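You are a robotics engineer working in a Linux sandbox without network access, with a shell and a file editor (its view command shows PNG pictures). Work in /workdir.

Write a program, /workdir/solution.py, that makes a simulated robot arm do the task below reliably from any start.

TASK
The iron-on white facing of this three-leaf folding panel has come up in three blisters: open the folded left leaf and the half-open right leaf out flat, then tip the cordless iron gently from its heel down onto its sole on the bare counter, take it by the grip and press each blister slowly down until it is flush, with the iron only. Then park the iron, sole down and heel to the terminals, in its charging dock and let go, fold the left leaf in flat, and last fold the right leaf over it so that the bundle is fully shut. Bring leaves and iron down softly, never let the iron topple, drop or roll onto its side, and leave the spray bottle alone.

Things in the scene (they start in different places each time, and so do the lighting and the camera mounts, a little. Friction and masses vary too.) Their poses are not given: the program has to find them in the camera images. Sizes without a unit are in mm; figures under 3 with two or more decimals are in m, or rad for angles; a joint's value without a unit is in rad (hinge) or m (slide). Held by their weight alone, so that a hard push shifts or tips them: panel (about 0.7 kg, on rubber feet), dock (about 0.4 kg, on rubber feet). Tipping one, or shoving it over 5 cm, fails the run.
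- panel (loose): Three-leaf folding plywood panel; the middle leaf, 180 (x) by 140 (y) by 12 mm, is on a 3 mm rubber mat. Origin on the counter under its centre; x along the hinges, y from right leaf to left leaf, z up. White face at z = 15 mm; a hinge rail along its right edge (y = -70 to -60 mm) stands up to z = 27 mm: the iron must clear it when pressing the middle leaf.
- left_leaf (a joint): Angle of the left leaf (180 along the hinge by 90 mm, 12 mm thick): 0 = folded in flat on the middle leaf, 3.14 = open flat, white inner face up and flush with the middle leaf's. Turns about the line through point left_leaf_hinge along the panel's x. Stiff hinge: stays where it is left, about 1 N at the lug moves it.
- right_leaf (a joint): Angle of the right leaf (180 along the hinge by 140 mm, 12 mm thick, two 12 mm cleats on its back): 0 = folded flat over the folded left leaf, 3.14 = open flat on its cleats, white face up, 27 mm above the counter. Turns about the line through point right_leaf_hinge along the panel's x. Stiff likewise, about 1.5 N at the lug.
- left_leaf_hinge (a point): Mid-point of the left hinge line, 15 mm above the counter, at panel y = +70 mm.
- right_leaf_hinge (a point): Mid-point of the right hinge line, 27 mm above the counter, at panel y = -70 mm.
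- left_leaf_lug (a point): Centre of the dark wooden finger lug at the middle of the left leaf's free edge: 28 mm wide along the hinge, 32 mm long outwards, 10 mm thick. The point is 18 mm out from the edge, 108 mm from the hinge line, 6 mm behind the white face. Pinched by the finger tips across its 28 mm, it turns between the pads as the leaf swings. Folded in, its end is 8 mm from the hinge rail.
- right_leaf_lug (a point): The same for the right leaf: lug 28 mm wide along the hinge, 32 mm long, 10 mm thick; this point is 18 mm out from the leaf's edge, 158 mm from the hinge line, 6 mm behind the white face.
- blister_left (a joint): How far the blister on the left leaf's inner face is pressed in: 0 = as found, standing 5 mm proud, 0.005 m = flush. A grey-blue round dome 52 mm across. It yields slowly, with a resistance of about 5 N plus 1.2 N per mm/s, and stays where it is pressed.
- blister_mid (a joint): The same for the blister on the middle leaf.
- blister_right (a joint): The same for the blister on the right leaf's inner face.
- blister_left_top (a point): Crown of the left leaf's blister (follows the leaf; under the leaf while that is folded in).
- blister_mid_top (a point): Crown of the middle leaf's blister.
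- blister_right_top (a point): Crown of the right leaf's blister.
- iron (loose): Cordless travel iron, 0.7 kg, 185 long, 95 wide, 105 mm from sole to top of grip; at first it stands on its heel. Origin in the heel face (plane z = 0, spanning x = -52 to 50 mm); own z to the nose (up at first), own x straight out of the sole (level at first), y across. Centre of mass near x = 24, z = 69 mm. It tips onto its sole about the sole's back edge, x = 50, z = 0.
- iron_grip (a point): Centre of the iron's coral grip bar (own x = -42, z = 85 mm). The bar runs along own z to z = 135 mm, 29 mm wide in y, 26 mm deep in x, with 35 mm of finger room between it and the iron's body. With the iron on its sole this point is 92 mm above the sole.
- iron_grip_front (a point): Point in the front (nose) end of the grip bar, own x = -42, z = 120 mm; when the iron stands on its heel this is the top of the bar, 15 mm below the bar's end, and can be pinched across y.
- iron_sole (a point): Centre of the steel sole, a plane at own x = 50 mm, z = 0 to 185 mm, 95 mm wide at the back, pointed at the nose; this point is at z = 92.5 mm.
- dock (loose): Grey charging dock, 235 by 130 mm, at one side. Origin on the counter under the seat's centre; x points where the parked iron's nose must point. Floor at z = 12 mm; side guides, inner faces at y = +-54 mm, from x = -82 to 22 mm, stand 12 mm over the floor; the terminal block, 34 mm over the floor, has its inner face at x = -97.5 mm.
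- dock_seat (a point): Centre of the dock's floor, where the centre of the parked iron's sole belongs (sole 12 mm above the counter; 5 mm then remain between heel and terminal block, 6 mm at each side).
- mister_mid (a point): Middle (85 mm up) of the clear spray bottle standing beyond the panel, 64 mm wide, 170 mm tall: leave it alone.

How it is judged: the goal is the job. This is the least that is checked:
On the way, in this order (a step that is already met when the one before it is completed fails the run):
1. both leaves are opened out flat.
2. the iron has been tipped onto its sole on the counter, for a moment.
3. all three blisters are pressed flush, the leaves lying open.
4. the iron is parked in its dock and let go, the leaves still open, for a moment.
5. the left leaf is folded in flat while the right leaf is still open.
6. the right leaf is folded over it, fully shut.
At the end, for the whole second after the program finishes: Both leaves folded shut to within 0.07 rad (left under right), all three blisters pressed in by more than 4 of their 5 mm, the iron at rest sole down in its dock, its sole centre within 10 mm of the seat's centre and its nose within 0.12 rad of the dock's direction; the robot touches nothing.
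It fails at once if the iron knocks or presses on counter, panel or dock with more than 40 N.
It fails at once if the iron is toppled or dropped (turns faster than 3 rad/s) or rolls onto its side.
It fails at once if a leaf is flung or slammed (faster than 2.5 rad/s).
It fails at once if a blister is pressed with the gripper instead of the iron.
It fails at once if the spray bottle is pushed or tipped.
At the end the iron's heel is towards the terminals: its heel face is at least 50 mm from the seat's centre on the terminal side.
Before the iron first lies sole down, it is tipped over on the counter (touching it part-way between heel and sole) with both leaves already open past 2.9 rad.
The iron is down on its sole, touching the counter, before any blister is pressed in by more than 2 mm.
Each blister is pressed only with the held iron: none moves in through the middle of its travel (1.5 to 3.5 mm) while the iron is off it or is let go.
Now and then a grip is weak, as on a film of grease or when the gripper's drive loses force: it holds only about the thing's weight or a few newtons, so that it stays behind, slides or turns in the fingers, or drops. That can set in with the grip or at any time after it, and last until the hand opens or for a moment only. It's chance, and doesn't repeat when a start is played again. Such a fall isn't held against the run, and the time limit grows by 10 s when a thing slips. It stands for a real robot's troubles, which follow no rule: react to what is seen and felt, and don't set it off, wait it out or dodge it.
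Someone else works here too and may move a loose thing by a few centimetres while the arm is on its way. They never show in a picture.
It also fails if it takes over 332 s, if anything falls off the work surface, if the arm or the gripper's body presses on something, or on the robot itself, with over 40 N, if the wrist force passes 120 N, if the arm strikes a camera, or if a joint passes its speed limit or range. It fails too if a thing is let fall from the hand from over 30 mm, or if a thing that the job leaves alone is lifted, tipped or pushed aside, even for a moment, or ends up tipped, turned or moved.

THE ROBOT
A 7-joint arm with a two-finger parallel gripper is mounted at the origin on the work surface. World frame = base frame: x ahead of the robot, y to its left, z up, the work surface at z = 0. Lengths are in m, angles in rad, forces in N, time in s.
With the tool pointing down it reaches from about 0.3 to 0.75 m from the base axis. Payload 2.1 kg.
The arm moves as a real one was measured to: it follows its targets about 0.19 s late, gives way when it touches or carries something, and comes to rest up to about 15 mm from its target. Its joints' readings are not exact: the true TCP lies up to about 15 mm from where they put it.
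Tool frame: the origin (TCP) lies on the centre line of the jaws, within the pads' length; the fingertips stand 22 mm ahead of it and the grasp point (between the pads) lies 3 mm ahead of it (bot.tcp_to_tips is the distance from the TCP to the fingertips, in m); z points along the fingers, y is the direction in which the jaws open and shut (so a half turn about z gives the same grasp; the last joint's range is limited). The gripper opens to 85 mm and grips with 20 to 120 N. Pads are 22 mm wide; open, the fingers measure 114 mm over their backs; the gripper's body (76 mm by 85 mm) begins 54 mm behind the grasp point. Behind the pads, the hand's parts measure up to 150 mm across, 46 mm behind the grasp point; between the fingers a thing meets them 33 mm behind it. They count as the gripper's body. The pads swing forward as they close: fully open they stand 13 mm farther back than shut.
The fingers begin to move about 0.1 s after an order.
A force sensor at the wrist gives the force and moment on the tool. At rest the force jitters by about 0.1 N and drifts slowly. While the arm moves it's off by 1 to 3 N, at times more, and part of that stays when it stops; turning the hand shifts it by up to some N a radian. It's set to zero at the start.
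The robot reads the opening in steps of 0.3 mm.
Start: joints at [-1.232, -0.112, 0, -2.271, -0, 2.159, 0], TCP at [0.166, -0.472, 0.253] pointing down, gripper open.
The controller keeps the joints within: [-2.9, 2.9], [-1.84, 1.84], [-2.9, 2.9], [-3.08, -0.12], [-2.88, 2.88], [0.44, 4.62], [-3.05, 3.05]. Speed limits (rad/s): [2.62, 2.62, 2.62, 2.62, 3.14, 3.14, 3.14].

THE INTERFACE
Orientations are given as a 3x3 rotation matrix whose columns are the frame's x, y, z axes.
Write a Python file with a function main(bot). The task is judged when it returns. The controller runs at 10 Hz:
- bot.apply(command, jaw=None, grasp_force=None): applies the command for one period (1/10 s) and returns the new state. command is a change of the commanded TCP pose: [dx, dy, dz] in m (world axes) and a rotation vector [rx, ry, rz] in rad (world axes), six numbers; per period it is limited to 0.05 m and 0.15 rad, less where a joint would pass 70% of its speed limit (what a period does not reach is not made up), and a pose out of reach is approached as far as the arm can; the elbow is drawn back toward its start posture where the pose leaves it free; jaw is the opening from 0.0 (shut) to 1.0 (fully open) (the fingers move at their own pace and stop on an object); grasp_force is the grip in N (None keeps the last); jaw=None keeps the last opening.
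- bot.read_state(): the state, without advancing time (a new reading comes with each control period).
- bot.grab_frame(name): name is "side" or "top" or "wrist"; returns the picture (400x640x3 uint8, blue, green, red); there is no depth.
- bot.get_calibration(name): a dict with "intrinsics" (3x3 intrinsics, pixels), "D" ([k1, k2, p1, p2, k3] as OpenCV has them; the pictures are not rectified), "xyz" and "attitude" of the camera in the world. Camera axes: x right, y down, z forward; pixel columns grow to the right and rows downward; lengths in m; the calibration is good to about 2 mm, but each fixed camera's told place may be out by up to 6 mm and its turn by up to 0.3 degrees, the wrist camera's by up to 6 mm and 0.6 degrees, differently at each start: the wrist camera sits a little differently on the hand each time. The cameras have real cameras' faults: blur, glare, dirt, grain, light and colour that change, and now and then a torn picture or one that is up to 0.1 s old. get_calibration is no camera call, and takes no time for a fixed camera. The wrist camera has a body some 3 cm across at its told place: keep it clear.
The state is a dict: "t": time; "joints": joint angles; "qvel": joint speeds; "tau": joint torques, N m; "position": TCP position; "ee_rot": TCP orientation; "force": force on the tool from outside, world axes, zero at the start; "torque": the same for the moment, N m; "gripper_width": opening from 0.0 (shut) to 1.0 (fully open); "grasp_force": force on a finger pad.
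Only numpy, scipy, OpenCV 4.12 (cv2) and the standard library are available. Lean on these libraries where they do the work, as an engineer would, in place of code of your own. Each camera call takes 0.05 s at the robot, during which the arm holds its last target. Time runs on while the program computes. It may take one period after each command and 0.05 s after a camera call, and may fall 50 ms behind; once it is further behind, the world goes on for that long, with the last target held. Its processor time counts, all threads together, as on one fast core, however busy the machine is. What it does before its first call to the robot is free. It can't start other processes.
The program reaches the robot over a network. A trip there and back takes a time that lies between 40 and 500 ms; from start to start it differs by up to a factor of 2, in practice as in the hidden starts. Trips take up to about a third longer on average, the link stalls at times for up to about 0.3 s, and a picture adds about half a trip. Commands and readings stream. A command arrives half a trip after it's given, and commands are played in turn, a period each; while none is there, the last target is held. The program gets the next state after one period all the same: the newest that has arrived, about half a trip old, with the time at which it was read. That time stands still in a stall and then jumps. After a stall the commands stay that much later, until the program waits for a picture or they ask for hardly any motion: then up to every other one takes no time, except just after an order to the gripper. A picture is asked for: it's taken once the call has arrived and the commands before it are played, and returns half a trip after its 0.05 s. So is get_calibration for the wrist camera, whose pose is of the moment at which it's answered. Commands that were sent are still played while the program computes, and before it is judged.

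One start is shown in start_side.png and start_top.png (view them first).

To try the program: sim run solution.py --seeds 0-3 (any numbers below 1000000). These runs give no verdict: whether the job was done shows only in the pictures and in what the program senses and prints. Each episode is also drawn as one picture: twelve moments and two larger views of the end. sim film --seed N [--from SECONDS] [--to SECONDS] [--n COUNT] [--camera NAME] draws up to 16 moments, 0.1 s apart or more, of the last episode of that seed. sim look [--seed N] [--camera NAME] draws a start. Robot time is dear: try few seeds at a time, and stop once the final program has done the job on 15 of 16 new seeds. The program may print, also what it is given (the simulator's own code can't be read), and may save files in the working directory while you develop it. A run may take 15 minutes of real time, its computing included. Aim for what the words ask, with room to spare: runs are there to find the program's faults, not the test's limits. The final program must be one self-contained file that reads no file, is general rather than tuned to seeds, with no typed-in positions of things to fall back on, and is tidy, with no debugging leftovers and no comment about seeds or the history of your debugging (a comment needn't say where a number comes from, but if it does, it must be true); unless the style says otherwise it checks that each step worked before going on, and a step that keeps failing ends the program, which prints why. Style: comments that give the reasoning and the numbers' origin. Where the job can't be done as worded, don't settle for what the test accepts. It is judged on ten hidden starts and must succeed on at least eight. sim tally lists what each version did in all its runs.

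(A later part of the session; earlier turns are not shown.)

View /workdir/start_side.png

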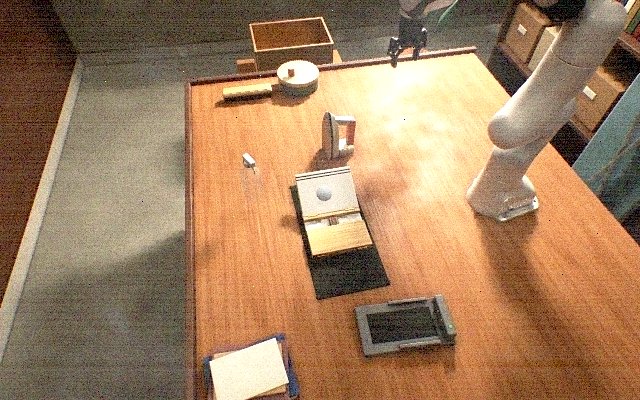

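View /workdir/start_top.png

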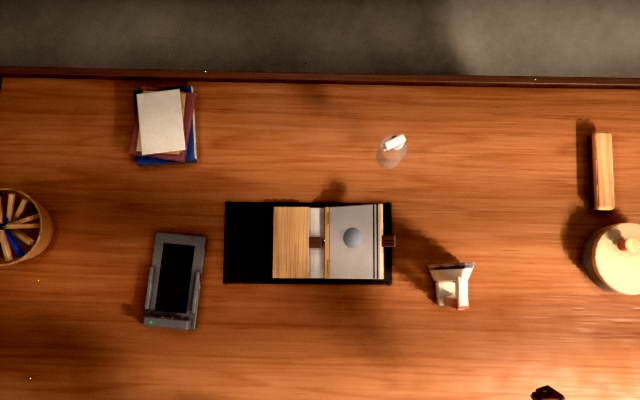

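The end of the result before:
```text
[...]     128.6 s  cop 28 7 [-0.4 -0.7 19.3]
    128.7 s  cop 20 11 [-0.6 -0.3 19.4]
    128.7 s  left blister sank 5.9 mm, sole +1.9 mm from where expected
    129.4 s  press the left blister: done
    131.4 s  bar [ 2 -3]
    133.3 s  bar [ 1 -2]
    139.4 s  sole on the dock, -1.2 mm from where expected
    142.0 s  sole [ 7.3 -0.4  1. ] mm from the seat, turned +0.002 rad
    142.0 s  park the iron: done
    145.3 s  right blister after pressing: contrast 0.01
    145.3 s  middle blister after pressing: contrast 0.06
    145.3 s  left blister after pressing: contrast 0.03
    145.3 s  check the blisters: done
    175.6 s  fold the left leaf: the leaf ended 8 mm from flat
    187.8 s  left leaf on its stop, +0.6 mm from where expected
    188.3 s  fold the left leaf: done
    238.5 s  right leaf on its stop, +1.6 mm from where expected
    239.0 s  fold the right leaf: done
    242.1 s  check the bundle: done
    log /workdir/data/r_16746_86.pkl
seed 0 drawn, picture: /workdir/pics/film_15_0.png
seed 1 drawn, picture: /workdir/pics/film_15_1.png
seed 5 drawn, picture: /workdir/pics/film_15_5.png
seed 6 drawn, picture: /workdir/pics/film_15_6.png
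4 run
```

```bash
cd /workdir && python3 dev/show.py data/r_16746_86.pkl fits | awk 'NR<5 || NR%1==0'; python3 dev/show.py data/r_16746_86.pkl steps 80 96 3
```

```bash
cd /workdir && python3 dev/show.py data/r_16728_199.pkl fits | tail -42; python3 dev/show.py data/r_16728_199.pkl steps 164 216 4
```

```text
0 0.0 other 0.89 [ 1.6  4.2 -2.6] [ 0. -0.] -0.0 [] calibrate_wrist<attempt<run<main
1 0.0 PANEL 0.87 [541.7  47.3   0. ] [-0.  0.] 0.089 [0.    2.698] find_things<attempt<run<main
2 0.0 IRON 0.83 [ 437.9 -343.4   -0. ] [ 0. -0.] -0.023 [] find_things<attempt<run<main
3 0.0 DOCK 1.0 [424.8 341.1  -0. ] [0. 0.] 0.011 [] find_things<attempt<run<main
4 7.5 PANEL 0.82 [559.6  24.6   3.9] [-0.001  0.032] 0.098 [0.022 2.638] locate<survey_panel<turn_leaf<attempt
5 7.5 PANEL 0.84 [559.5  25.3   5. ] [0.009 0.035] 0.099 [0.048 2.662] locate<survey_panel<turn_leaf<attempt
6 11.6 PANEL 0.86 [545.6  28.9   6. ] [ 0.007 -0.001] 0.105 [0.048 2.687] locate<home_in<turn_leaf<attempt
7 11.6 PANEL 0.86 [545.7  28.9   6. ] [ 0.01  -0.003] 0.104 [0.048 2.694] locate<home_in<turn_leaf<attempt
8 22.5 PANEL 0.77 [551.8  31.7   5. ] [-0.003 -0.004] 0.101 [0.025 3.124] locate<home_in<turn_leaf<attempt
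9 22.5 PANEL 0.77 [551.8  31.8   5.2] [-0.005 -0.005] 0.101 [0.023 3.122] locate<home_in<turn_leaf<attempt
10 31.6 PANEL 0.82 [550.6  31.5   6.8] [-0.011 -0.003] 0.097 [0.887 3.12 ] locate<home_in<turn_leaf<attempt
11 31.6 PANEL 0.81 [550.6  31.7   6.7] [-0.015 -0.005] 0.097 [0.89  3.106] locate<home_in<turn_leaf<attempt
12 41.2 PANEL 0.94 [548.4  31.6   6.1] [ 0.002 -0.003] 0.101 [1.738 3.12 ] locate<home_in<turn_leaf<attempt
13 41.2 PANEL 0.94 [548.4  31.5   6.1] [ 0.005 -0.004] 0.102 [1.736 3.12 ] locate<home_in<turn_leaf<attempt
14 51.1 PANEL 0.9 [544.1  26.9   6.6] [ 0.006 -0.004] 0.097 [3.145 3.148] locate<survey_panel<check_leaves<find_bl
15 51.1 PANEL 0.89 [544.1  26.8   7.2] [ 0.003 -0.006] 0.097 [3.154 3.152] locate<survey_panel<check_leaves<find_bl
16 54.2 IRON 0.79 [ 441.7 -363.6    2.1] [ 0.    -0.004] -0.037 [] locate<tip_iron<attempt<run
17 54.2 IRON 0.78 [ 441.5 -363.6    2. ] [ 0.    -0.006] -0.037 [] locate<tip_iron<attempt<run
18 57.0 IRON 0.87 [ 439.7 -359.6    1.3] [-0.005 -0.001] -0.034 [] locate<home_in<tip_iron<attempt
19 57.0 IRON 0.88 [ 440.  -359.5    1.4] [-0.006  0.001] -0.034 [] locate<home_in<tip_iron<attempt
20 72.3 IRON 0.92 [ 488.4 -361.7   52.3] [-0.002 -0.   ] -0.037 [] locate<home_in<take_iron<press
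21 72.3 IRON 0.92 [ 488.4 -361.6   52.4] [-0.002 -0.   ] -0.037 [] locate<home_in<take_iron<press
22 81.2 PANEL 0.89 [544.8  28.5   6.6] [-0.01  -0.003] 0.104 [3.148 3.159] locate<home_in<press<attempt
23 81.2 PANEL 0.87 [544.7  28.4   6.7] [-0.014 -0.005] 0.105 [3.15 3.16] locate<home_in<press<attempt
24 96.7 PANEL 0.9 [544.9  28.4   6.6] [-0.005 -0.002] 0.103 [3.148 3.156] locate<home_in<press<attempt
25 96.7 PANEL 0.89 [544.8  28.2   6.6] [-0.011 -0.003] 0.103 [3.151 3.157] locate<home_in<press<attempt
26 109.8 PANEL 0.86 [548.3  31.1   6.7] [ 0.005 -0.003] 0.103 [3.131 3.171] locate<home_in<press<attempt
27 109.8 PANEL 0.86 [548.2  31.1   6.7] [ 0.006 -0.003] 0.102 [3.129 3.173] locate<home_in<press<attempt
28 119.7 PANEL 0.72 [549.8  32.6   6.6] [ 0.013 -0.   ] 0.103 [3.141 3.182] locate<home_in<press<attempt
29 119.7 PANEL 0.72 [549.7  32.5   6.6] [ 0.016 -0.002] 0.103 [3.14  3.188] locate<home_in<press<attempt
30 131.4 DOCK 0.81 [437.1 329.5   6.6] [0.015 0.005] 0.018 [] locate<park<attempt<iron_blisters
31 131.4 DOCK 0.89 [437.2 329.6   6.6] [0.021 0.006] 0.018 [] locate<park<attempt<iron_blisters
32 133.3 DOCK 0.83 [439.3 331.5   6.6] [0.006 0.002] 0.025 [] locate<park<attempt<iron_blisters
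33 133.3 DOCK 0.88 [439.3 331.4   6.6] [0.013 0.009] 0.026 [] locate<park<attempt<iron_blisters
34 142.0 IRON 0.69 [352.7 327.5  65.4] [0.006 0.011] 0.022 [] locate<check_parked<park<attempt
35 142.0 IRON 0.69 [352.8 327.5  65.3] [0.007 0.011] 0.023 [] locate<check_parked<park<attempt
36 142.0 DOCK 1.0 [438.3 329.5   3.4] [ 0.004 -0.004] 0.02 [] locate<check_parked<park<attempt
37 142.0 DOCK 1.0 [438.3 329.5   3.5] [ 0.007 -0.006] 0.02 [] locate<check_parked<park<attempt
38 145.3 PANEL 0.89 [545.5  27.9   8.3] [ 0.013 -0.004] 0.097 [3.135 3.183] locate<survey_panel<check_leaves<check_b
39 145.3 PANEL 0.89 [545.5  27.9   8.3] [ 0.014 -0.005] 0.097 [3.134 3.185] locate<survey_panel<check_leaves<check_b
40 149.5 PANEL 0.65 [547.9  32.9  12.1] [ 0.002 -0.002] 0.105 [3.127 3.183] locate<home_in<turn_leaf<attempt
41 149.5 PANEL 0.67 [556.1  33.8  12.9] [0.005 0.   ] 0.104 [3.134 3.183] locate<home_in<turn_leaf<attempt
42 158.2 PANEL 0.68 [555.6  32.9   4.4] [ 0.002 -0.001] 0.093 [2.438 3.183] locate<home_in<turn_leaf<attempt
43 158.2 PANEL 0.97 [554.8  41.8   4.7] [-0.    -0.002] 0.093 [2.206 3.183] locate<home_in<turn_leaf<attempt
44 169.7 PANEL 0.61 [550.3  42.3  -2.2] [-0.001 -0.002] 0.095 [1.411 3.183] locate<home_in<turn_leaf<attempt
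45 169.7 PANEL 0.62 [554.7  42.8  -2.3] [-0.003 -0.002] 0.093 [1.413 3.183] locate<home_in<turn_leaf<attempt
46 180.5 PANEL 0.83 [551.6  37.4   5.8] [-0.019  0.008] 0.092 [0.178 3.153] locate<survey_panel<turn_leaf<attempt
47 180.5 PANEL 0.84 [551.6  37.5   5.8] [-0.019  0.008] 0.092 [0.163 3.152] locate<survey_panel<turn_leaf<attempt
48 184.9 PANEL 0.68 [551.3  35.8   5.5] [-0.004 -0.005] 0.096 [0.196 3.126] locate<home_in<turn_leaf<attempt
49 184.9 PANEL 0.68 [551.3  35.9   5.8] [-0.008 -0.008] 0.097 [0.211 3.121] locate<home_in<turn_leaf<attempt
50 194.6 PANEL 0.88 [545.6  33.1   6.1] [-0.002 -0.002] 0.102 [0.    3.138] locate<home_in<turn_leaf<attempt
51 194.6 PANEL 0.89 [545.7  33.1   6.4] [-0.003 -0.004] 0.101 [0.    3.138] locate<home_in<turn_leaf<attempt
52 205.5 PANEL 0.84 [543.3  31.9   5.9] [-0.004 -0.006] 0.092 [0.002 2.283] locate<home_in<turn_leaf<attempt
53 205.5 PANEL 0.84 [543.4  31.9   6.2] [-0.005 -0.01 ] 0.09 [0.004 2.281] locate<home_in<turn_leaf<attempt
54 218.4 PANEL 0.57 [540.5  32.7   5. ] [ 0.002 -0.003] 0.087 [0.013 3.092] locate<home_in<turn_leaf<attempt
55 218.4 PANEL 0.57 [540.5  32.7   5. ] [ 0.003 -0.005] 0.087 [0.013 3.094] locate<home_in<turn_leaf<attempt
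56 219.4 PANEL 0.55 [540.5  32.5   4.9] [ 0.002 -0.007] 0.087 [0.016 3.089] locate<home_in<turn_leaf<attempt
57 219.4 PANEL 0.55 [540.5  32.5   5. ] [ 0.001 -0.008] 0.087 [0.016 3.089] locate<home_in<turn_leaf<attempt
58 221.1 PANEL 0.57 [540.6  32.6   4.8] [ 0.    -0.009] 0.087 [0.015 3.086] locate<home_in<turn_leaf<attempt
59 221.1 PANEL 0.57 [540.6  32.6   4.9] [-0.001 -0.01 ] 0.087 [0.015 3.085] locate<home_in<turn_leaf<attempt
60 226.6 PANEL 0.98 [539.7  31.8   4.9] [-0.    -0.009] 0.092 [0.013 0.   ] locate<home_in<turn_leaf<attempt
61 226.6 PANEL 0.98 [540.2  31.9   5.1] [-0.001 -0.014] 0.09 [0.013 0.   ] locate<home_in<turn_leaf<attempt
62 232.1 PANEL 0.62 [542.5  64.2   3.7] [ 0.005 -0.003] 0.088 [0.019 0.253] locate<home_in<turn_leaf<attempt
63 232.1 PANEL 0.77 [542.8  64.3   4.1] [ 0.007 -0.007] 0.089 [0.012 0.286] locate<home_in<turn_leaf<attempt
64 234.5 PANEL 0.88 [542.2  63.5   4.8] [ 0.006 -0.006] 0.086 [0.031 0.284] locate<home_in<turn_leaf<attempt
65 234.5 PANEL 0.88 [542.3  63.5   5. ] [ 0.008 -0.009] 0.086 [0.039 0.284] locate<home_in<turn_leaf<attempt
66 242.1 PANEL 0.85 [538.7  60.1   5.1] [0.008 0.   ] 0.082 [0.038 0.01 ] locate<survey_panel<check_leaves<attempt
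67 242.1 PANEL 0.85 [538.7  60.1   5.1] [0.008 0.   ] 0.082 [0.038 0.011] locate<survey_panel<check_leaves<attempt
80.0 [ 550.2 -108.6  143.2] [ 2.7 -3.2 -1.3] [ 1.  9. 10.] [ 1.1  1.3 -6.2] [0.17 0.03 0.01] 27.8 109 move<press<attempt<iro
80.3 [ 547.8 -100.3  143.6] [ 0.3  5.1 -0.9] [0. 7. 9.] [ 0.3  1.  -6.3] [0.08 0.05 0.01] 27.8 109 move<home_in<press<att
80.6 [ 547.6 -102.3  143.7] [ 0.1  3.1 -0.9] [-1.  4.  6.] [ 0.2  0.5 -6.3] [0.08 0.04 0.02] 27.8 109 settle<home_in<press<a
80.9 [ 547.3 -106.   144. ] [-0.3 -0.6 -0.5] [-3.  2. -0.] [ 0.1  1.  -6.7] [0.06 0.05 0.02] 27.8 109 settle<home_in<press<a
81.5 [ 547.5 -105.   144.3] [-0.3  0.5  2.7] [-4.  2. -1.] [ 0.3  0.6 -6.1] [0.07 0.05 0.01] 27.8 109 move<press<attempt<iro
81.8 [ 546.6 -105.6  142. ] [-1.5  0.1  3.8] [-4.  0.  1.] [ 0.5  0.8 -5.9] [0.09 0.06 0.01] 27.8 109 move<press<attempt<iro
82.1 [ 546.2 -106.9  138.8] [-1.9 -1.2  2. ] [-5.  1.  3.] [ 0.5  0.5 -6.6] [0.07 0.06 0.01] 27.8 109 touch<press<attempt<ir
82.4 [ 546.5 -106.9  137.7] [-1.6 -1.1  3.1] [-6.  0.  4.] [ 0.2  0.8 -6.1] [0.09 0.05 0.01] 27.8 109 touch<press<attempt<ir
82.7 [ 546.4 -107.   135.6] [-1.7 -1.2  3. ] [-7.  1.  4.] [ 0.5  0.9 -6.1] [0.09 0.05 0.01] 27.8 109 touch<press<attempt<ir
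83.0 [ 546.4 -107.1  133.5] [-1.7 -1.4  3. ] [-7.  1.  4.] [ 0.3  0.4 -6.6] [0.09 0.06 0.01] 27.8 109 touch<press<attempt<ir
83.3 [ 546.4 -107.2  131.4] [-1.7 -1.4  3. ] [-8.  1.  4.] [ 0.5  0.7 -6.7] [0.09 0.06 0.01] 27.8 109 touch<press<attempt<ir
83.6 [ 546.3 -107.2  129.3] [-1.7 -1.5  3. ] [-8.  1.  4.] [-0.   0.7 -6.4] [0.09 0.06 0.01] 27.8 109 touch<press<attempt<ir
83.9 [ 546.7 -107.3  128.6] [-1.4 -1.6  4.4] [-9. -0.  5.] [-0.1  0.7 -5. ] [0.13 0.14 0.02] 27.8 109 touch<press<attempt<ir
84.2 [ 546.9 -107.3  128.5] [-1.2 -1.6  6.5] [-10.  -2.   5.] [-0.4  0.9 -3.8] [0.18 0.19 0.01] 27.8 109 touch<press<attempt<ir
84.5 [ 547.  -107.3  128.5] [-1.1 -1.6  6.4] [-11.  -3.   5.] [-0.5  0.9 -2.4] [ 0.19  0.24 -0.01] 27.8 109 bear_down<press<attemp
84.8 [ 546.9 -107.3  128.3] [-1.2 -1.6  6.3] [-11.  -2.   5.] [-0.2  0.8 -1.4] [0.14 0.07 0.01] 27.8 110 bear_down<press<attemp
85.1 [ 546.8 -107.2  128.1] [-1.3 -1.5  6.1] [-11.  -2.   6.] [ 0.4  0.5 -0.6] [ 0.1  -0.09 -0.01] 27.8 110 bear_down<press<attemp
85.4 [ 546.7 -107.2  127.7] [-1.4 -1.5  5.6] [-12.  -2.   6.] [0.1 0.5 0.2] [ 0.08 -0.14  0.01] 27.8 110 bear_down<press<attemp
85.7 [ 546.7 -107.2  127.1] [-1.4 -1.5  5. ] [-12.  -2.   6.] [0.3 0.6 1.1] [ 0.06 -0.19  0.01] 27.8 110 bear_down<press<attemp
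86.0 [ 546.7 -107.2  126.3] [-1.4 -1.4  4.2] [-12.  -1.   6.] [0.4 0.4 1.8] [ 0.05 -0.24  0.03] 27.8 110 bear_down<press<attemp
86.3 [ 546.6 -107.1  125.3] [-1.4 -1.4  3.2] [-12.  -1.   6.] [0.8 0.5 2.4] [ 0.05 -0.29  0.01] 27.8 110 bear_down<press<attemp
86.6 [ 546.7 -107.1  124.2] [-1.4 -1.4  2.1] [-12.  -1.   6.] [0.5 0.3 2.7] [ 0.03 -0.31  0.01] 27.8 110 bear_down<press<attemp
86.9 [ 546.8 -107.2  123.9] [-1.3 -1.4  1.8] [-12.  -1.   6.] [1.3 0.1 4.4] [ 0.19 -0.29 -0.  ] 27.8 110 bear_down<press<attemp
87.2 [ 546.8 -107.2  123.8] [-1.3 -1.5  1.8] [-12.  -1.   6.] [0.8 0.4 5.7] [ 0.28 -0.2  -0.  ] 27.8 110 bear_down<press<attemp
87.5 [ 546.8 -107.2  123.8] [-1.3 -1.5  1.7] [-12.  -1.   6.] [0.9 0.3 7. ] [ 0.34 -0.16  0.  ] 27.8 111 bear_down<press<attemp
87.8 [ 546.8 -107.2  123.7] [-1.3 -1.5  1.7] [-12.  -1.   6.] [0.8 0.4 8.2] [ 0.35 -0.15  0.04] 27.8 111 bear_down<press<attemp
88.1 [ 546.7 -107.2  123.7] [-1.3 -1.5  1.6] [-12.  -1.   6.] [0.7 0.1 9.3] [ 0.35 -0.15  0.09] 27.8 111 bear_down<press<attemp
88.4 [ 546.7 -107.3  123.6] [-1.4 -1.6  1.5] [-12.  -1.   5.] [ 0.8  0.  10.8] [ 0.38 -0.13  0.13] 27.8 111 bear_down<press<attemp
88.7 [ 546.6 -107.4  123.5] [-1.4 -1.7  1.4] [-11.  -1.   3.] [ 0.7  0.1 12. ] [ 0.4  -0.08  0.12] 27.8 111 bear_down<press<attemp
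89.0 [ 546.6 -107.5  123.4] [-1.5 -1.7  1.4] [-10.  -1.   2.] [ 0.4  0.1 12.5] [ 0.42 -0.04  0.13] 27.8 111 bear_down<press<attemp
89.3 [ 546.6 -107.5  123.4] [-1.5 -1.8  1.3] [-9. -1.  0.] [ 0.4 -0.  13. ] [ 0.42 -0.01  0.15] 27.8 111 bear_down<press<attemp
89.6 [ 546.5 -107.6  123.4] [-1.6 -1.9  1.3] [-9. -1. -1.] [ 0.4  0.1 13.2] [0.43 0.01 0.13] 27.8 111 bear_down<press<attemp
89.9 [ 546.5 -107.7  123.3] [-1.6 -1.9  1.3] [-8. -1. -2.] [ 0.3  0.1 13.2] [0.42 0.02 0.15] 27.8 111 bear_down<press<attemp
90.2 [ 546.5 -107.7  123.3] [-1.6 -2.   1.2] [-7. -1. -3.] [ 0.3  0.2 13.1] [0.44 0.05 0.14] 27.8 111 bear_down<press<attemp
90.5 [ 546.4 -107.8  123.3] [-1.6 -2.1  1.2] [-7. -1. -5.] [ 0.4  0.2 13.4] [0.45 0.07 0.15] 27.8 111 bear_down<press<attemp
90.8 [ 546.4 -107.8  123.2] [-1.7 -2.1  1.2] [-6. -1. -6.] [ 0.3  0.2 13.5] [0.46 0.09 0.16] 27.8 111 bear_down<press<attemp
91.1 [ 546.4 -107.9  123.2] [-1.7 -2.2  1.1] [-5. -1. -7.] [ 0.7  0.1 13.3] [ 0.42 -0.02  0.15] 27.8 112 bear_down<press<attemp
91.4 [ 546.3 -108.   123.2] [-1.8 -2.2  1.1] [-5. -1. -8.] [ 1.4  0.1 13.2] [ 0.39 -0.16  0.14] 27.8 111 bear_down<press<attemp
91.7 [ 546.2 -108.   123.1] [-1.8 -2.3  1.1] [-4. -1. -9.] [ 1.6  0.  12.9] [ 0.36 -0.26  0.13] 27.8 111 bear_down<press<attemp
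92.0 [ 546.2 -108.   123.1] [-1.9 -2.3  1.1] [ -4.  -1. -10.] [ 1.8 -0.1 12.9] [ 0.35 -0.24  0.14] 27.8 111 bear_down<press<attemp
92.3 [ 546.2 -108.1  123.1] [-1.8 -2.4  1.1] [ -3.  -1. -10.] [ 1.4  0.  12.4] [ 0.35 -0.08  0.16] 27.8 111 bear_down<press<attemp
92.6 [ 546.2 -108.1  123.1] [-1.8 -2.4  1.1] [ -3.  -1. -11.] [ 0.5  0.1 12.4] [0.38 0.07 0.17] 27.8 111 bear_down<press<attemp
92.9 [ 546.2 -108.2  123.1] [-1.8 -2.5  1.1] [ -3.  -1. -12.] [ 0.3  0.2 12.4] [0.43 0.14 0.18] 27.8 111 bear_down<press<attemp
93.2 [ 546.3 -108.2  123.1] [-1.8 -2.5  1.1] [ -3.  -1. -12.] [ 0.5  0.3 12.6] [0.49 0.16 0.18] 27.8 111 bear_down<press<attemp
93.5 [ 546.3 -108.2  123.1] [-1.8 -2.5  1.1] [ -3.  -1. -12.] [ 0.3  0.4 12.5] [0.52 0.2  0.17] 27.8 111 bear_down<press<attemp
93.8 [ 546.3 -108.2  123.1] [-1.8 -2.5  1.1] [ -3.  -1. -12.] [ 0.4  0.5 12.6] [0.54 0.21 0.17] 27.8 111 bear_down<press<attemp
94.1 [ 546.3 -108.2  123.1] [-1.8 -2.5  1.1] [ -3.  -1. -12.] [ 0.3  0.5 12.7] [0.54 0.22 0.18] 27.8 111 bear_down<press<attemp
94.4 [ 546.6 -108.3  123.6] [ 0.3 -0.1  0.5] [-0. -1. -0.] [-0.3  1.7  1.7] [0.7  0.29 0.07] 27.8 110 wait<recover<attempt<i
94.7 [ 546.2 -109.8  124. ] [-0.  -1.6  0.9] [-2. -1. -2.] [-0.5  0.9 -5.2] [0.13 0.29 0.  ] 27.8 109 wait<recover<attempt<i
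95.2 [ 546.3 -109.9  124.3] [ -0.   -0.5 -10.8] [-3. -2. -1.] [ 1.7  0.9 -7.3] [ 0.12 -0.17  0.02] 27.8 109 move<lift_iron<recover
95.5 [ 547.8 -110.8  134.7] [ 1.4 -0.5 -9.8] [-3. -2. -0.] [ 0.1  0.7 -7.1] [0.08 0.06 0.01] 27.8 109 move<lift_iron<recover
95.8 [ 549.  -111.4  145.2] [ 1.6 -3.9  1.4] [-2. -6. -7.] [ 0.5  0.5 -6.4] [0.08 0.04 0.01] 27.8 109 move<press<attempt<iro
```

```text
22 83.7 PANEL 0.68 [551.3  12.1   5.7] [ 0.007 -0.003] -0.009 [3.148 3.159] locate<home_in<press<attempt
23 83.7 PANEL 0.73 [551.2  12.    5.8] [ 0.011 -0.008] -0.01 [3.145 3.162] locate<home_in<press<attempt
24 94.2 PANEL 0.75 [549.7  12.8   5.8] [ 0.003 -0.002] -0.008 [3.138 3.151] locate<home_in<press<attempt
25 94.2 PANEL 0.75 [549.7  13.    5.8] [ 0.004 -0.002] -0.008 [3.139 3.151] locate<home_in<press<attempt
26 105.8 PANEL 0.91 [546.2   9.4   5.9] [-0.006  0.001] -0.009 [3.138 3.121] locate<home_in<press<attempt
27 105.8 PANEL 0.9 [546.2   9.4   5.9] [-0.01  0.  ] -0.009 [3.138 3.121] locate<home_in<press<attempt
28 117.2 DOCK 0.72 [ 450.9 -355.4    5.7] [-0.024 -0.003] 0.117 [] locate<park<attempt<iron_blisters
29 117.2 DOCK 0.87 [ 450.7 -355.4    5.6] [-0.034 -0.011] 0.113 [] locate<park<attempt<iron_blisters
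30 119.8 DOCK 0.87 [ 448.8 -357.7    5.7] [-0.005  0.02 ] 0.122 [] locate<park<attempt<iron_blisters
31 119.8 DOCK 0.88 [ 447.5 -357.9    5.7] [-0.005  0.03 ] 0.122 [] locate<park<attempt<iron_blisters
32 127.5 IRON 0.71 [ 359.4 -367.5   64.6] [-0.005  0.016] 0.117 [] locate<check_parked<park<attempt
33 127.5 IRON 0.72 [ 359.5 -367.5   64.5] [-0.006  0.018] 0.117 [] locate<check_parked<park<attempt
34 127.5 DOCK 0.94 [ 447.3 -358.     2.3] [-0.001 -0.006] 0.114 [] locate<check_parked<park<attempt
35 127.5 DOCK 0.94 [ 447.3 -358.     2.4] [-0.002 -0.008] 0.114 [] locate<check_parked<park<attempt
36 131.3 PANEL 0.91 [547.3   8.7   5.7] [0.003 0.   ] -0.014 [3.139 3.141] locate<survey_panel<check_leaves<check_b
37 131.3 PANEL 0.91 [547.3   8.7   5.7] [0.003 0.   ] -0.014 [3.14  3.143] locate<survey_panel<check_leaves<check_b
38 135.7 PANEL 0.87 [552.1  14.8   3.4] [-0.001 -0.004] -0.011 [3.13  3.143] locate<home_in<turn_leaf<attempt
39 135.7 PANEL 0.87 [552.3  14.8   3.3] [-0.002 -0.007] -0.01 [3.13  3.143] locate<home_in<turn_leaf<attempt
40 144.9 PANEL 0.92 [551.8  15.2   4.9] [ 0.001 -0.004] -0.008 [2.236 3.143] locate<home_in<turn_leaf<attempt
41 144.9 PANEL 0.92 [551.9  15.2   5. ] [ 0.002 -0.005] -0.008 [2.235 3.143] locate<home_in<turn_leaf<attempt
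42 157.1 PANEL 0.66 [548.5  13.8   4.5] [-0.003 -0.005] -0.008 [1.402 3.143] locate<home_in<turn_leaf<attempt
43 157.1 PANEL 0.65 [548.5  13.9   4.5] [-0.005 -0.007] -0.008 [1.404 3.143] locate<home_in<turn_leaf<attempt
44 170.1 PANEL 0.91 [543.    9.1   7.3] [-0.008  0.001] -0.005 [0.    3.136] locate<home_in<turn_leaf<attempt
45 170.1 PANEL 0.92 [543.    9.2   8.1] [-0.012  0.001] -0.005 [0.    3.138] locate<home_in<turn_leaf<attempt
46 180.7 PANEL 0.82 [539.9   9.1   6.1] [-0.001 -0.002] -0.013 [0.    2.294] locate<home_in<turn_leaf<attempt
47 180.7 PANEL 0.82 [539.8   9.1   6.2] [-0.003 -0.002] -0.014 [0.    2.291] locate<home_in<turn_leaf<attempt
48 191.9 PANEL 0.45 [535.4  11.3   5.4] [ 0.    -0.003] -0.018 [0.01  3.012] locate<home_in<turn_leaf<attempt
49 191.9 PANEL 0.45 [535.4  11.2   5.4] [ 0.    -0.005] -0.018 [0.01  3.012] locate<home_in<turn_leaf<attempt
50 192.8 PANEL 0.46 [535.3  11.1   5.5] [ 0.001 -0.007] -0.019 [0.011 3.015] locate<home_in<turn_leaf<attempt
51 192.8 PANEL 0.46 [535.3  11.1   5.5] [ 0.001 -0.009] -0.019 [0.011 3.016] locate<home_in<turn_leaf<attempt
52 194.5 PANEL 0.46 [535.3  11.1   5.4] [ 0.001 -0.01 ] -0.019 [0.01  3.016] locate<home_in<turn_leaf<attempt
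53 194.5 PANEL 0.46 [535.3  11.1   5.4] [ 0.001 -0.011] -0.019 [0.01  3.016] locate<home_in<turn_leaf<attempt
54 199.9 PANEL 0.97 [533.8   9.4   6.2] [-0.006 -0.009] -0.017 [0.011 0.   ] locate<home_in<turn_leaf<attempt
55 199.9 PANEL 0.97 [534.3   9.4   6.4] [-0.007 -0.014] -0.018 [0.011 0.   ] locate<home_in<turn_leaf<attempt
56 204.9 PANEL 0.27 [537.2  12.    3.8] [-0.001 -0.002] -0.012 [0.014 0.506] locate<home_in<turn_leaf<attempt
57 204.9 PANEL 0.27 [537.2  12.    3.6] [-0.002 -0.004] -0.013 [0.014 0.608] locate<home_in<turn_leaf<attempt
58 206.2 PANEL 0.45 [537.7  61.3   3.9] [-0.002 -0.005] -0.014 [0.017 0.594] locate<home_in<turn_leaf<attempt
59 206.2 PANEL 0.73 [537.8  61.5   3.8] [-0.003 -0.011] -0.015 [0.015 0.325] locate<home_in<turn_leaf<attempt
60 210.1 PANEL 0.78 [537.4  61.3   3.8] [-0.003 -0.008] -0.015 [0.022 0.323] locate<home_in<turn_leaf<attempt
61 210.1 PANEL 0.79 [537.4  61.3   3.8] [-0.004 -0.01 ] -0.015 [0.026 0.323] locate<home_in<turn_leaf<attempt
62 218.5 PANEL 0.69 [531.9  59.9   4.8] [-0.005 -0.013] -0.023 [0.026 0.007] locate<survey_panel<check_leaves<attempt
63 218.5 PANEL 0.68 [531.9  59.9   4.8] [-0.005 -0.013] -0.023 [0.026 0.007] locate<survey_panel<check_leaves<attempt
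164.0 [546.9 -24.8  54.8] [ -0.2  -0.  -15.8] [ 0.  1. -0.] [-0.3 -0.3 -0.2] [-0.03  0.1  -0.02] 0.0 0 move<push<turn_leaf<at
164.4 [547.2 -24.8  73. ] [  0.2   0.  -30.9] [ 1.  1. -1.] [-0.3 -0.9 -0.3] [-0.02  0.1  -0.03] 12.0 0 move<travel<turn_leaf<
164.8 [546.5 -25.2 119.9] [ -0.5  -0.4 -79.1] [-1.  7. -1.] [-1.   0.7 -0.1] [-0.02  0.12 -0.02] 55.8 0 move<travel<turn_leaf<
165.2 [552.5 -26.4 223.1] [  5.5   9.4 -34.7] [ -2.  -1. 159.] [ 0.3 -0.7 -0.2] [-0.03  0.1  -0.03] 55.8 0 move<travel<turn_leaf<
165.6 [549.5 -41.  262.9] [ 2.4 20.7  2.9] [ -3.  -3. 326.] [-1.1  0.2 -0.3] [ 0.    0.11 -0.02] 55.8 0 move<travel<turn_leaf<
166.0 [547.9 -70.  260.1] [ 0.8 18.4  0.1] [ -4.   3. 336.] [-1.8 -0.3 -0.9] [ 0.02  0.11 -0.03] 55.8 0 move<travel<turn_leaf<
166.4 [547.9 -97.1 260.4] [ 0.8 17.9  0.4] [ -6.   2. 328.] [ 0.3  0.3 -0.9] [ 0.06  0.1  -0.03] 55.8 0 move<travel<turn_leaf<
166.8 [ 547.8 -123.4  260.4] [ 0.7 18.2  0.4] [ -8.   2. 338.] [-0.   0.   0.2] [ 0.06  0.08 -0.02] 55.8 0 move<travel<turn_leaf<
167.2 [ 547.5 -150.2  260.3] [ 0.4 17.9  0.3] [-11.   3. 338.] [-0.3 -1.2 -0.6] [0.07 0.05 0.  ] 55.8 0 move<travel<turn_leaf<
167.6 [ 547.  -177.7  260.4] [-0.1 17.   0.4] [-13.   5. 330.] [-0.8  1.1 -0.1] [ 0.09  0.01 -0.  ] 55.8 0 move<travel<turn_leaf<
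168.0 [ 546.2 -204.3  259. ] [-1.   9.  29.4] [-18.   7. 208.] [-0.2 -0.9  0.8] [ 0.05 -0.03 -0.  ] 55.8 0 move<travel<turn_leaf<
168.4 [ 546.3 -215.4  210.1] [-0.9 -0.9 71. ] [-8.  4. 21.] [1.4 0.1 1.2] [ 0.04 -0.04 -0.01] 55.8 0 move<travel<turn_leaf<
168.8 [ 544.7 -214.3  120.7] [-2.4  0.2 13.1] [-3. 12. 11.] [ 0.6 -1.  -0.6] [ 0.05 -0.03  0.01] 55.8 0 move<travel<turn_leaf<
169.2 [ 546.3 -214.3  103.4] [-0.8  0.2 10.4] [-2.  8. 11.] [ 0.4 -0.2  0.4] [ 0.05 -0.03 -0.01] 55.8 0 move<home_in<turn_leaf
169.6 [ 546.1 -213.8   90.1] [-1.   0.7  2.6] [ 0.  5. 11.] [-0.5  0.3 -0.3] [ 0.04 -0.02 -0.  ] 55.8 0 settle<home_in<turn_le
170.4 [ 546.9 -214.2   87. ] [0.1 0.9 1.3] [2. 0. 4.] [-0.1  0.2 -0.2] [ 0.04 -0.02  0.  ] 55.8 0 move<close_on<pull<tur
170.8 [ 546.3 -215.6   83.1] [ 3.1  5.3 18.3] [ 3. -2. -2.] [0.2 0.3 1. ] [ 0.04 -0.03 -0.01] 55.8 0 move<close_on<pull<tur
171.2 [ 541.9 -221.1   60.7] [0.  2.1 3.7] [  3.   1. -14.] [ 0. -0.  0.] [ 0.03 -0.03  0.  ] 55.8 0 settle<close_on<pull<t
171.6 [ 541.9 -221.4   56.5] [-0.   1.8  0.6] [  5.  -1. -15.] [0.1 0.1 0.1] [ 0.04 -0.03 -0.01] 55.8 0 move<close_on<pull<tur
172.0 [ 542.4 -221.5   54.7] [ 0.5  1.6 10.9] [  5.  -4. -10.] [-0.2  0.   0.4] [ 0.02 -0.01  0.01] 55.8 0 move<close_on<pull<tur
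172.4 [ 541.3 -221.6   43.2] [-0.6  1.5  1.2] [ 6. -2. -7.] [-0.2 -0.2 -0.1] [ 0.03 -0.    0.01] 55.8 0 settle<close_on<pull<t
172.8 [ 542.9 -223.1   43.3] [ 1.1 -0.   1.3] [-0. -2.  2.] [-0.1  0.2  0.1] [ 0.04 -0.02  0.01] 55.8 0 settle<close_on<pull<t
173.2 [ 542.6 -223.7   43. ] [ 0.7 -0.6  1. ] [-1. -1.  3.] [-0.2 -0.2 -0.1] [ 0.03 -0.02 -0.  ] 55.8 0 work_jaw<close_on<pull
173.5 [ 542.4 -223.7   42.4] [ 0.5 -0.5  0.4] [ 0. -1.  3.] [-0.   0.4 -0.2] [ 0.04 -0.02 -0.01] 35.5 0 work_jaw<close_on<pull
174.0 [ 542.4 -223.7   42.4] [ 0.5 -0.6 -0.1] [ 4. -1.  2.] [-2.8  1.5  4.7] [ 0.33  0.82 -0.04] 27.2 25 pull<turn_leaf<attempt
174.4 [ 542.5 -223.3   42.6] [  0.6  -1.6 -12. ] [70.  4.  3.] [-0.2  1.2  0.1] [ 0.61 -0.16 -0.07] 27.2 24 pull<turn_leaf<attempt
174.8 [ 543.1 -221.4   52.2] [  1.2  -5.3 -27.3] [146.  14.   4.] [-1.   1.9 -0.5] [ 1.11 -0.07 -0.1 ] 27.2 24 pull<turn_leaf<attempt
175.2 [ 543.7 -214.9   76.4] [  1.8 -11.9 -33.4] [191.   8.   7.] [-1.3  2.1 -0.2] [ 1.08  0.38 -0.18] 27.2 24 pull<turn_leaf<attempt
175.6 [ 544.  -200.3  109.5] [  1.9 -16.2 -27.3] [191.  12.   7.] [-0.4 -1.7 -0.9] [ 0.86 -0.32  0.06] 27.2 24 pull<turn_leaf<attempt
176.0 [ 542.3 -181.1  136.1] [  0.2 -15.1 -18.5] [154.   8.   7.] [ 3.2 -0.3 -1.1] [ 1.08 -0.5   0.3 ] 27.2 24 pull<turn_leaf<attempt
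176.4 [ 540.9 -163.5  154.1] [-1.3 -7.  -7.9] [78.  5.  7.] [ 1.4 -0.2 -1.6] [ 1.72 -0.03 -0.01] 27.2 24 pull<turn_leaf<attempt
176.8 [ 541.5 -157.7  158.4] [-0.7 -1.6 -3.9] [3. 6. 4.] [-1.   0.6 -0.5] [ 1.55  0.06 -0.19] 27.2 24 pull<turn_leaf<attempt
177.2 [ 542.3 -158.4  160.4] [ 0.1 -2.3 -1.9] [-7.  4.  5.] [-0.2 -0.2  0.4] [ 1.11 -0.04 -0.  ] 44.1 0 work_jaw<pull<turn_lea
177.6 [ 543.4 -158.7  161.9] [ 1.2 -1.9 -3.9] [-77.   2.   6.] [ 0.1 -0.3 -0.2] [ 1.12 -0.05  0.01] 55.8 0 move<home_in<turn_leaf
178.0 [ 544.3 -157.7  160.5] [  2.1   2.9 -24.8] [-358.   11.    1.] [ 0.3  0.7 -0.8] [ 1.1  -0.04 -0.  ] 55.8 0 move<home_in<turn_leaf
178.4 [ 543.3 -166.2  182.9] [  1.2  -1.5 -23.7] [-372.   31.  -13.] [-0.4  0.4  0.4] [ 0.65 -0.08  0.  ] 55.8 0 move<home_in<turn_leaf
178.8 [ 538.3 -171.3  206.3] [-3.9 -5.4 -6.5] [-98.   2.  -7.] [-0.2 -0.9 -0.4] [ 0.14 -0.01 -0.01] 55.8 0 settle<home_in<turn_le
179.2 [ 542.  -169.9  215.6] [-0.2 -4.   2.9] [-17.  -7.   1.] [ 0.   0.4 -0.3] [ 0.06 -0.02 -0.  ] 55.8 0 settle<home_in<turn_le
179.6 [ 542.5 -164.9  214.7] [0.3 1.  1.9] [-12.  -4.   8.] [-0.1 -0.   0.3] [ 0.05 -0.03  0.01] 55.8 0 settle<home_in<turn_le
180.0 [ 540.7 -165.4  212.2] [-1.5  0.5 -0.5] [-4.  5.  2.] [ 0.2  0.3 -0.5] [ 0.05 -0.03 -0.01] 55.8 0 settle<home_in<turn_le
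180.4 [ 541.5 -166.9  212.2] [-0.6 -0.9 -0.5] [-1.  4. -2.] [ 0.1 -0.1 -0.2] [ 0.03 -0.03 -0.  ] 55.8 0 settle<home_in<turn_le
181.9 [ 541.8 -165.5  209.4] [ 1.7  9.  12.4] [-156.    6.    1.] [-0.2  0.7  0. ] [ 0.03 -0.04 -0.  ] 55.8 0 move<close_on<pull<tur
182.3 [ 534.5 -180.5  190. ] [-3.2  3.9 10.9] [-153.   17.   -5.] [-0.2 -0.1 -0.9] [-0.32 -0.02  0.  ] 55.8 0 move<close_on<pull<tur
182.8 [ 534.9 -190.4  173.8] [-2.6 -5.4 -4.1] [-13.  12.  -6.] [ 0.2 -0.6 -0.2] [-0.54 -0.01 -0.  ] 55.8 0 settle<close_on<pull<t
183.2 [ 539.7 -186.   174.8] [ 2.2 -0.9 -3. ] [-1.  5.  2.] [-0.3  0.2  0.1] [-0.5  -0.01  0.  ] 55.8 0 settle<close_on<pull<t
183.6 [ 540.2 -185.   175.6] [ 2.7  0.  -2.3] [5. 1. 2.] [-0.1 -0.  -0.1] [-0.52 -0.    0.  ] 55.8 0 settle<close_on<pull<t
183.9 [ 539.3 -185.3  178.6] [ 1.8 -0.3  0.7] [ 7. -4. -1.] [-0.3 -0.   0.2] [-0.53 -0.   -0.01] 55.8 0 settle<close_on<pull<t
184.4 [ 537.6 -181.8  177.3] [ 0.  -1.1  9. ] [ 9. -5.  1.] [ 0.  -0.4  0.6] [-0.53  0.    0.  ] 55.8 0 move<close_on<pull<tur
184.8 [ 538.3 -174.4  167.2] [0.8 4.5 3. ] [ 4. -7.  6.] [0.5 0.4 0.4] [-0.52 -0.   -0.01] 55.8 0 settle<close_on<pull<t
185.2 [ 537.3 -176.6  164.3] [-0.3  2.2  0.2] [ 6. -6.  0.] [-0.1  0.2 -0.1] [-0.53  0.   -0.01] 55.8 0 settle<close_on<pull<t
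185.6 [ 536.6 -177.7  164.2] [-1.   1.2  0. ] [ 4. -5.  3.] [ 0.   0.3 -0.2] [-0.52  0.01 -0.  ] 55.8 0 work_jaw<close_on<pull
186.0 [ 535.9 -177.9  163.8] [-1.6  1.  -0.3] [-1. -2.  7.] [ 0.1 -0.  -0. ] [-0.55 -0.07 -0.03] 27.2 23 work_jaw<close_on<pull
186.3 [ 536.  -178.1  163.6] [-1.6 -3.  -3.9] [27.  1.  5.] [0.5 0.8 0.2] [-0.28 -0.3   0.02] 27.2 23 pull<turn_leaf<attempt
186.8 [ 536.9 -175.4  165.7] [ -1.  -17.4 -14.5] [99. 13.  1.] [-1.4 -0.9 -0.8] [-0.29  0.02  0.11] 27.2 23 pull<turn_leaf<attempt
187.2 [ 538.6 -155.   180.7] [  0.4 -26.3 -14.9] [150.  21.  -2.] [-0.5  0.1  0.1] [-0.09 -0.03  0.01] 27.2 23 pull<turn_leaf<attempt
187.6 [ 540.8 -120.3  197.7] [  2.1 -27.4  -8.5] [155.  19.  -3.] [ 1.6 -0.8  0.2] [ 0.17 -0.34 -0.01] 27.2 23 pull<turn_leaf<attempt
187.9 [542.3 -83.6 206.6] [  3.2 -23.6  -2.4] [138.   1.   2.] [1.5 0.2 2.3] [ 0.27 -0.16  0.03] 27.2 24 pull<turn_leaf<attempt
188.3 [536.9 -51.3 208.3] [ -2.5 -12.5   0.8] [91.  4.  2.] [ 1.1 -0.1 -0.7] [ 0.89 -0.47  0.11] 27.2 23 pull<turn_leaf<attempt
188.8 [538.5 -34.1 206.5] [-1.  -0.2 -0.2] [15.  9.  1.] [0.5 0.9 0.4] [ 0.92 -0.12  0.03] 27.2 23 pull<turn_leaf<attempt
189.2 [538.6 -31.8 206.2] [-0.9  2.  -0.6] [-1.  9.  0.] [-0.2  1.3 -0.2] [ 1.22  0.05 -0.05] 27.2 24 work_jaw<pull<turn_lea
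189.6 [538.5 -35.2 206.4] [-1.  -1.4 -0.4] [-7.  9. -4.] [ 0.3 -0.1 -0.5] [ 0.72 -0.06  0.  ] 55.8 0 work_jaw<pull<turn_lea
190.0 [539.4 -35.5 206.2] [ -0.1   1.7 -18.8] [-194.   14.   -4.] [ 0.1  0.5 -0.7] [ 0.73 -0.07  0.  ] 55.8 0 move<home_in<turn_leaf
190.3 [539.  -41.5 230.2] [ -0.4   0.4 -20. ] [-198.   31.   -9.] [-0.1  0.8  0.1] [ 0.32 -0.08  0.  ] 55.8 0 move<home_in<turn_leaf
190.8 [537.3 -49.6 252.2] [-2.1 -7.4  0.3] [-16.   7.  -6.] [ 0.  -0.7 -0.2] [ 0.02 -0.03  0.  ] 55.8 0 settle<home_in<turn_le
191.2 [537.4 -48.1 252.2] [-2.  -5.9  0.2] [-10.   7.  -4.] [ 0.1 -0.2 -0.5] [ 0.03 -0.04  0.  ] 55.8 0 settle<home_in<turn_le
191.6 [538.5 -43.3 252.4] [-0.9 -1.   0.4] [-5.  4. -1.] [-0.   0.2  0.3] [ 0.05 -0.02  0.  ] 55.8 0 settle<home_in<turn_le
197.0 [539.  -42.2 252.5] [-0.1  6.   5.4] [-2.  2. -0.] [0.1 0.  0. ] [ 0.04 -0.02 -0.01] 55.8 0 move<home_in<turn_leaf
197.4 [538.6 -54.5 240.7] [ 1.1 27.8 21.8] [-2.  1.  2.] [-0.5  0.3  0.6] [ 0.07 -0.02  0.01] 55.8 0 move<home_in<turn_leaf
197.8 [536.3 -94.6 208. ] [ 0.7 27.9 22.1] [-1.  3.  1.] [ 0.2 -0.5  0.4] [ 0.03 -0.03 -0.01] 55.8 0 move<home_in<turn_leaf
198.2 [ 533.9 -133.2  176.1] [ 0.1 29.5 23.2] [0. 2. 1.] [-0.6  0.5 -0.5] [ 0.04 -0.02 -0.01] 55.8 0 move<home_in<turn_leaf
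198.6 [ 529.1 -172.8  142.1] [-2.9 28.7 21.1] [2. 1. 1.] [-0.6  1.1  0.1] [ 0.05 -0.01 -0.01] 55.8 0 move<home_in<turn_leaf
199.0 [ 529.7 -207.8  115.1] [-1.6  8.6  6.4] [ 1.  2. -0.] [-0.7  0.1 -0.8] [ 0.01 -0.05 -0.  ] 55.8 0 move<home_in<turn_leaf
199.4 [ 530.7 -216.5  107.7] [-0.5 -0.2 -1. ] [-1.  3. -1.] [-0.2  0.4 -0.1] [ 0.04 -0.02 -0.01] 55.8 0 settle<home_in<turn_le
201.5 [ 532.  -215.9  108.2] [ 0.8 -2.2 -0.4] [ 3. -1. -1.] [0.3 0.3 0.1] [ 0.04 -0.02 -0.01] 55.8 0 move<home_in<turn_leaf
201.9 [ 532.8 -206.1  106.7] [  1.  -28.7  -1.1] [ 4.  1. -0.] [ 0.3 -0.8  0. ] [-0.01 -0.02 -0.  ] 55.8 0 move<home_in<turn_leaf
202.3 [ 535.2 -159.2  105.5] [  2.7 -33.8  -1.2] [2. 3. 3.] [ 0.4 -0.5 -0.9] [ 0.04 -0.02  0.  ] 55.8 0 move<home_in<turn_leaf
202.7 [ 535.1 -105.4  104.8] [  1.9 -32.   -0.7] [2. 3. 4.] [-0.7  0.3  0.4] [ 0.04 -0.02  0.  ] 55.8 0 move<home_in<turn_leaf
203.1 [535.  -59.5 104.5] [  1.1 -38.1   0.2] [-4.  2.  1.] [ 0.6 -3.  -0.4] [-0.88 -0.04  0.  ] 55.8 2 move<home_in<turn_leaf
203.5 [534.5  -9.5 101.9] [ -0.2 -40.   -1.3] [-5.  4.  1.] [-0.  -1.9 -0.7] [-0.7  -0.04 -0.03] 55.8 1 move<home_in<turn_leaf
203.9 [532.9  45.3 102.1] [ -2.5 -35.    0.1] [-3.  3.  3.] [-0.7 -0.8  0.2] [-0.27 -0.    0.03] 55.8 0 move<home_in<turn_leaf
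204.3 [535.4  90.6 103.6] [-0.2 -6.7  1.9] [ 1. -4.  5.] [1.  0.3 0.7] [-0.06  0.01  0.01] 55.8 0 move<home_in<turn_leaf
204.7 [535.8  99.9 102.2] [0.2 2.7 0.5] [ 2. -3.  4.] [-0.  -0.5  0.4] [-0.04  0.04  0.01] 55.8 0 settle<home_in<turn_le
209.0 [536.5 101.3 103.7] [ -0.8 -13.  -17.5] [-1. -1.  3.] [ 0.6  0.8 -0.4] [ 0.02 -0.01 -0.01] 55.8 0 move<home_in<turn_leaf
209.4 [541.  124.2 130.3] [  1.3 -13.3 -17.2] [-4. -2.  1.] [0.4 0.6 0.6] [ 0.05 -0.03 -0.01] 55.8 0 move<home_in<turn_leaf
209.8 [541.7 140.1 150.2] [1.8 1.2 0.9] [-4. -4.  2.] [ 0.1  0.5 -0. ] [ 0.05 -0.01 -0.01] 55.8 0 settle<home_in<turn_le
211.2 [540.9 139.1 149.7] [ 1.5 10.2  0.4] [-2.  0. -2.] [-0.2  0.8 -0.2] [ 0.07 -0.04 -0.  ] 42.9 0 move<push<turn_leaf<at
211.6 [539.2 124.9 147.5] [-0.  -3.  -1.7] [-3.  5. -2.] [ 0.6 -0.  -0.5] [ 0.01 -0.04 -0.01] 0.0 0 wait<push<turn_leaf<at
212.0 [538.8 124.9 146.3] [-0.4 -4.4 19.2] [-1. -0. -1.] [-0.1  0.4 -0. ] [ 0.04 -0.02 -0.01] 0.0 0 move<push<turn_leaf<at
212.4 [536.4 131.  120.9] [-3.  -9.4 21.4] [2. 1. 0.] [-0.1 -0.3  0.4] [ 0.03 -0.01 -0.  ] 0.0 0 move<push<turn_leaf<at
212.8 [535.5 143.2  93.2] [-4.1 -3.9 17.8] [4. 1. 1.] [ 0.4 -0.3  0.6] [-0.04 -0.07  0.  ] -0.0 0 move<push<turn_leaf<at
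213.2 [534.3 147.4  74.1] [-5.2 -0.3  2.3] [4. 2. 1.] [ 0.4  0.6 -0. ] [ 0.05 -0.08 -0.02] -0.0 0 touch<push<turn_leaf<a
213.6 [534.4 147.6  72.4] [-5.2 -0.8  5.3] [3. 1. 2.] [0.2 0.3 0.2] [ 0.04 -0.   -0.01] 0.0 0 touch<push<turn_leaf<a
214.0 [534.4 148.1  67.5] [-5.2 -0.8  5.2] [2. 1. 3.] [-0.2  0.5  0.5] [ 0.06  0.03 -0.01] 0.0 0 touch<push<turn_leaf<a
214.4 [534.6 148.3  66.1] [-4.9 -0.6  8.6] [1. 1. 3.] [-2.6 -0.   4.1] [-0.05  0.65 -0.  ] 0.0 2 touch<push<turn_leaf<a
214.8 [534.6 148.3  66. ] [-0.  0. -0.] [-0. -0.  0.] [-2.9  0.2  6.6] [-0.03  0.79 -0.  ] 0.0 3 halt<push<turn_leaf<at
215.2 [534.4 148.2  69. ] [ -0.2  -0.1 -17.1] [-1. -1.  0.] [ 0.1  0.5 -0.5] [ 0.03 -0.03 -0.  ] 0.0 0 move<push<turn_leaf<at
215.6 [534.8 147.7  91.8] [  0.2  -0.6 -44.2] [-1. -3. -0.] [-0.3 -0.3 -0.1] [ 0.04 -0.01 -0.  ] 26.8 0 move<travel<survey_pan
```

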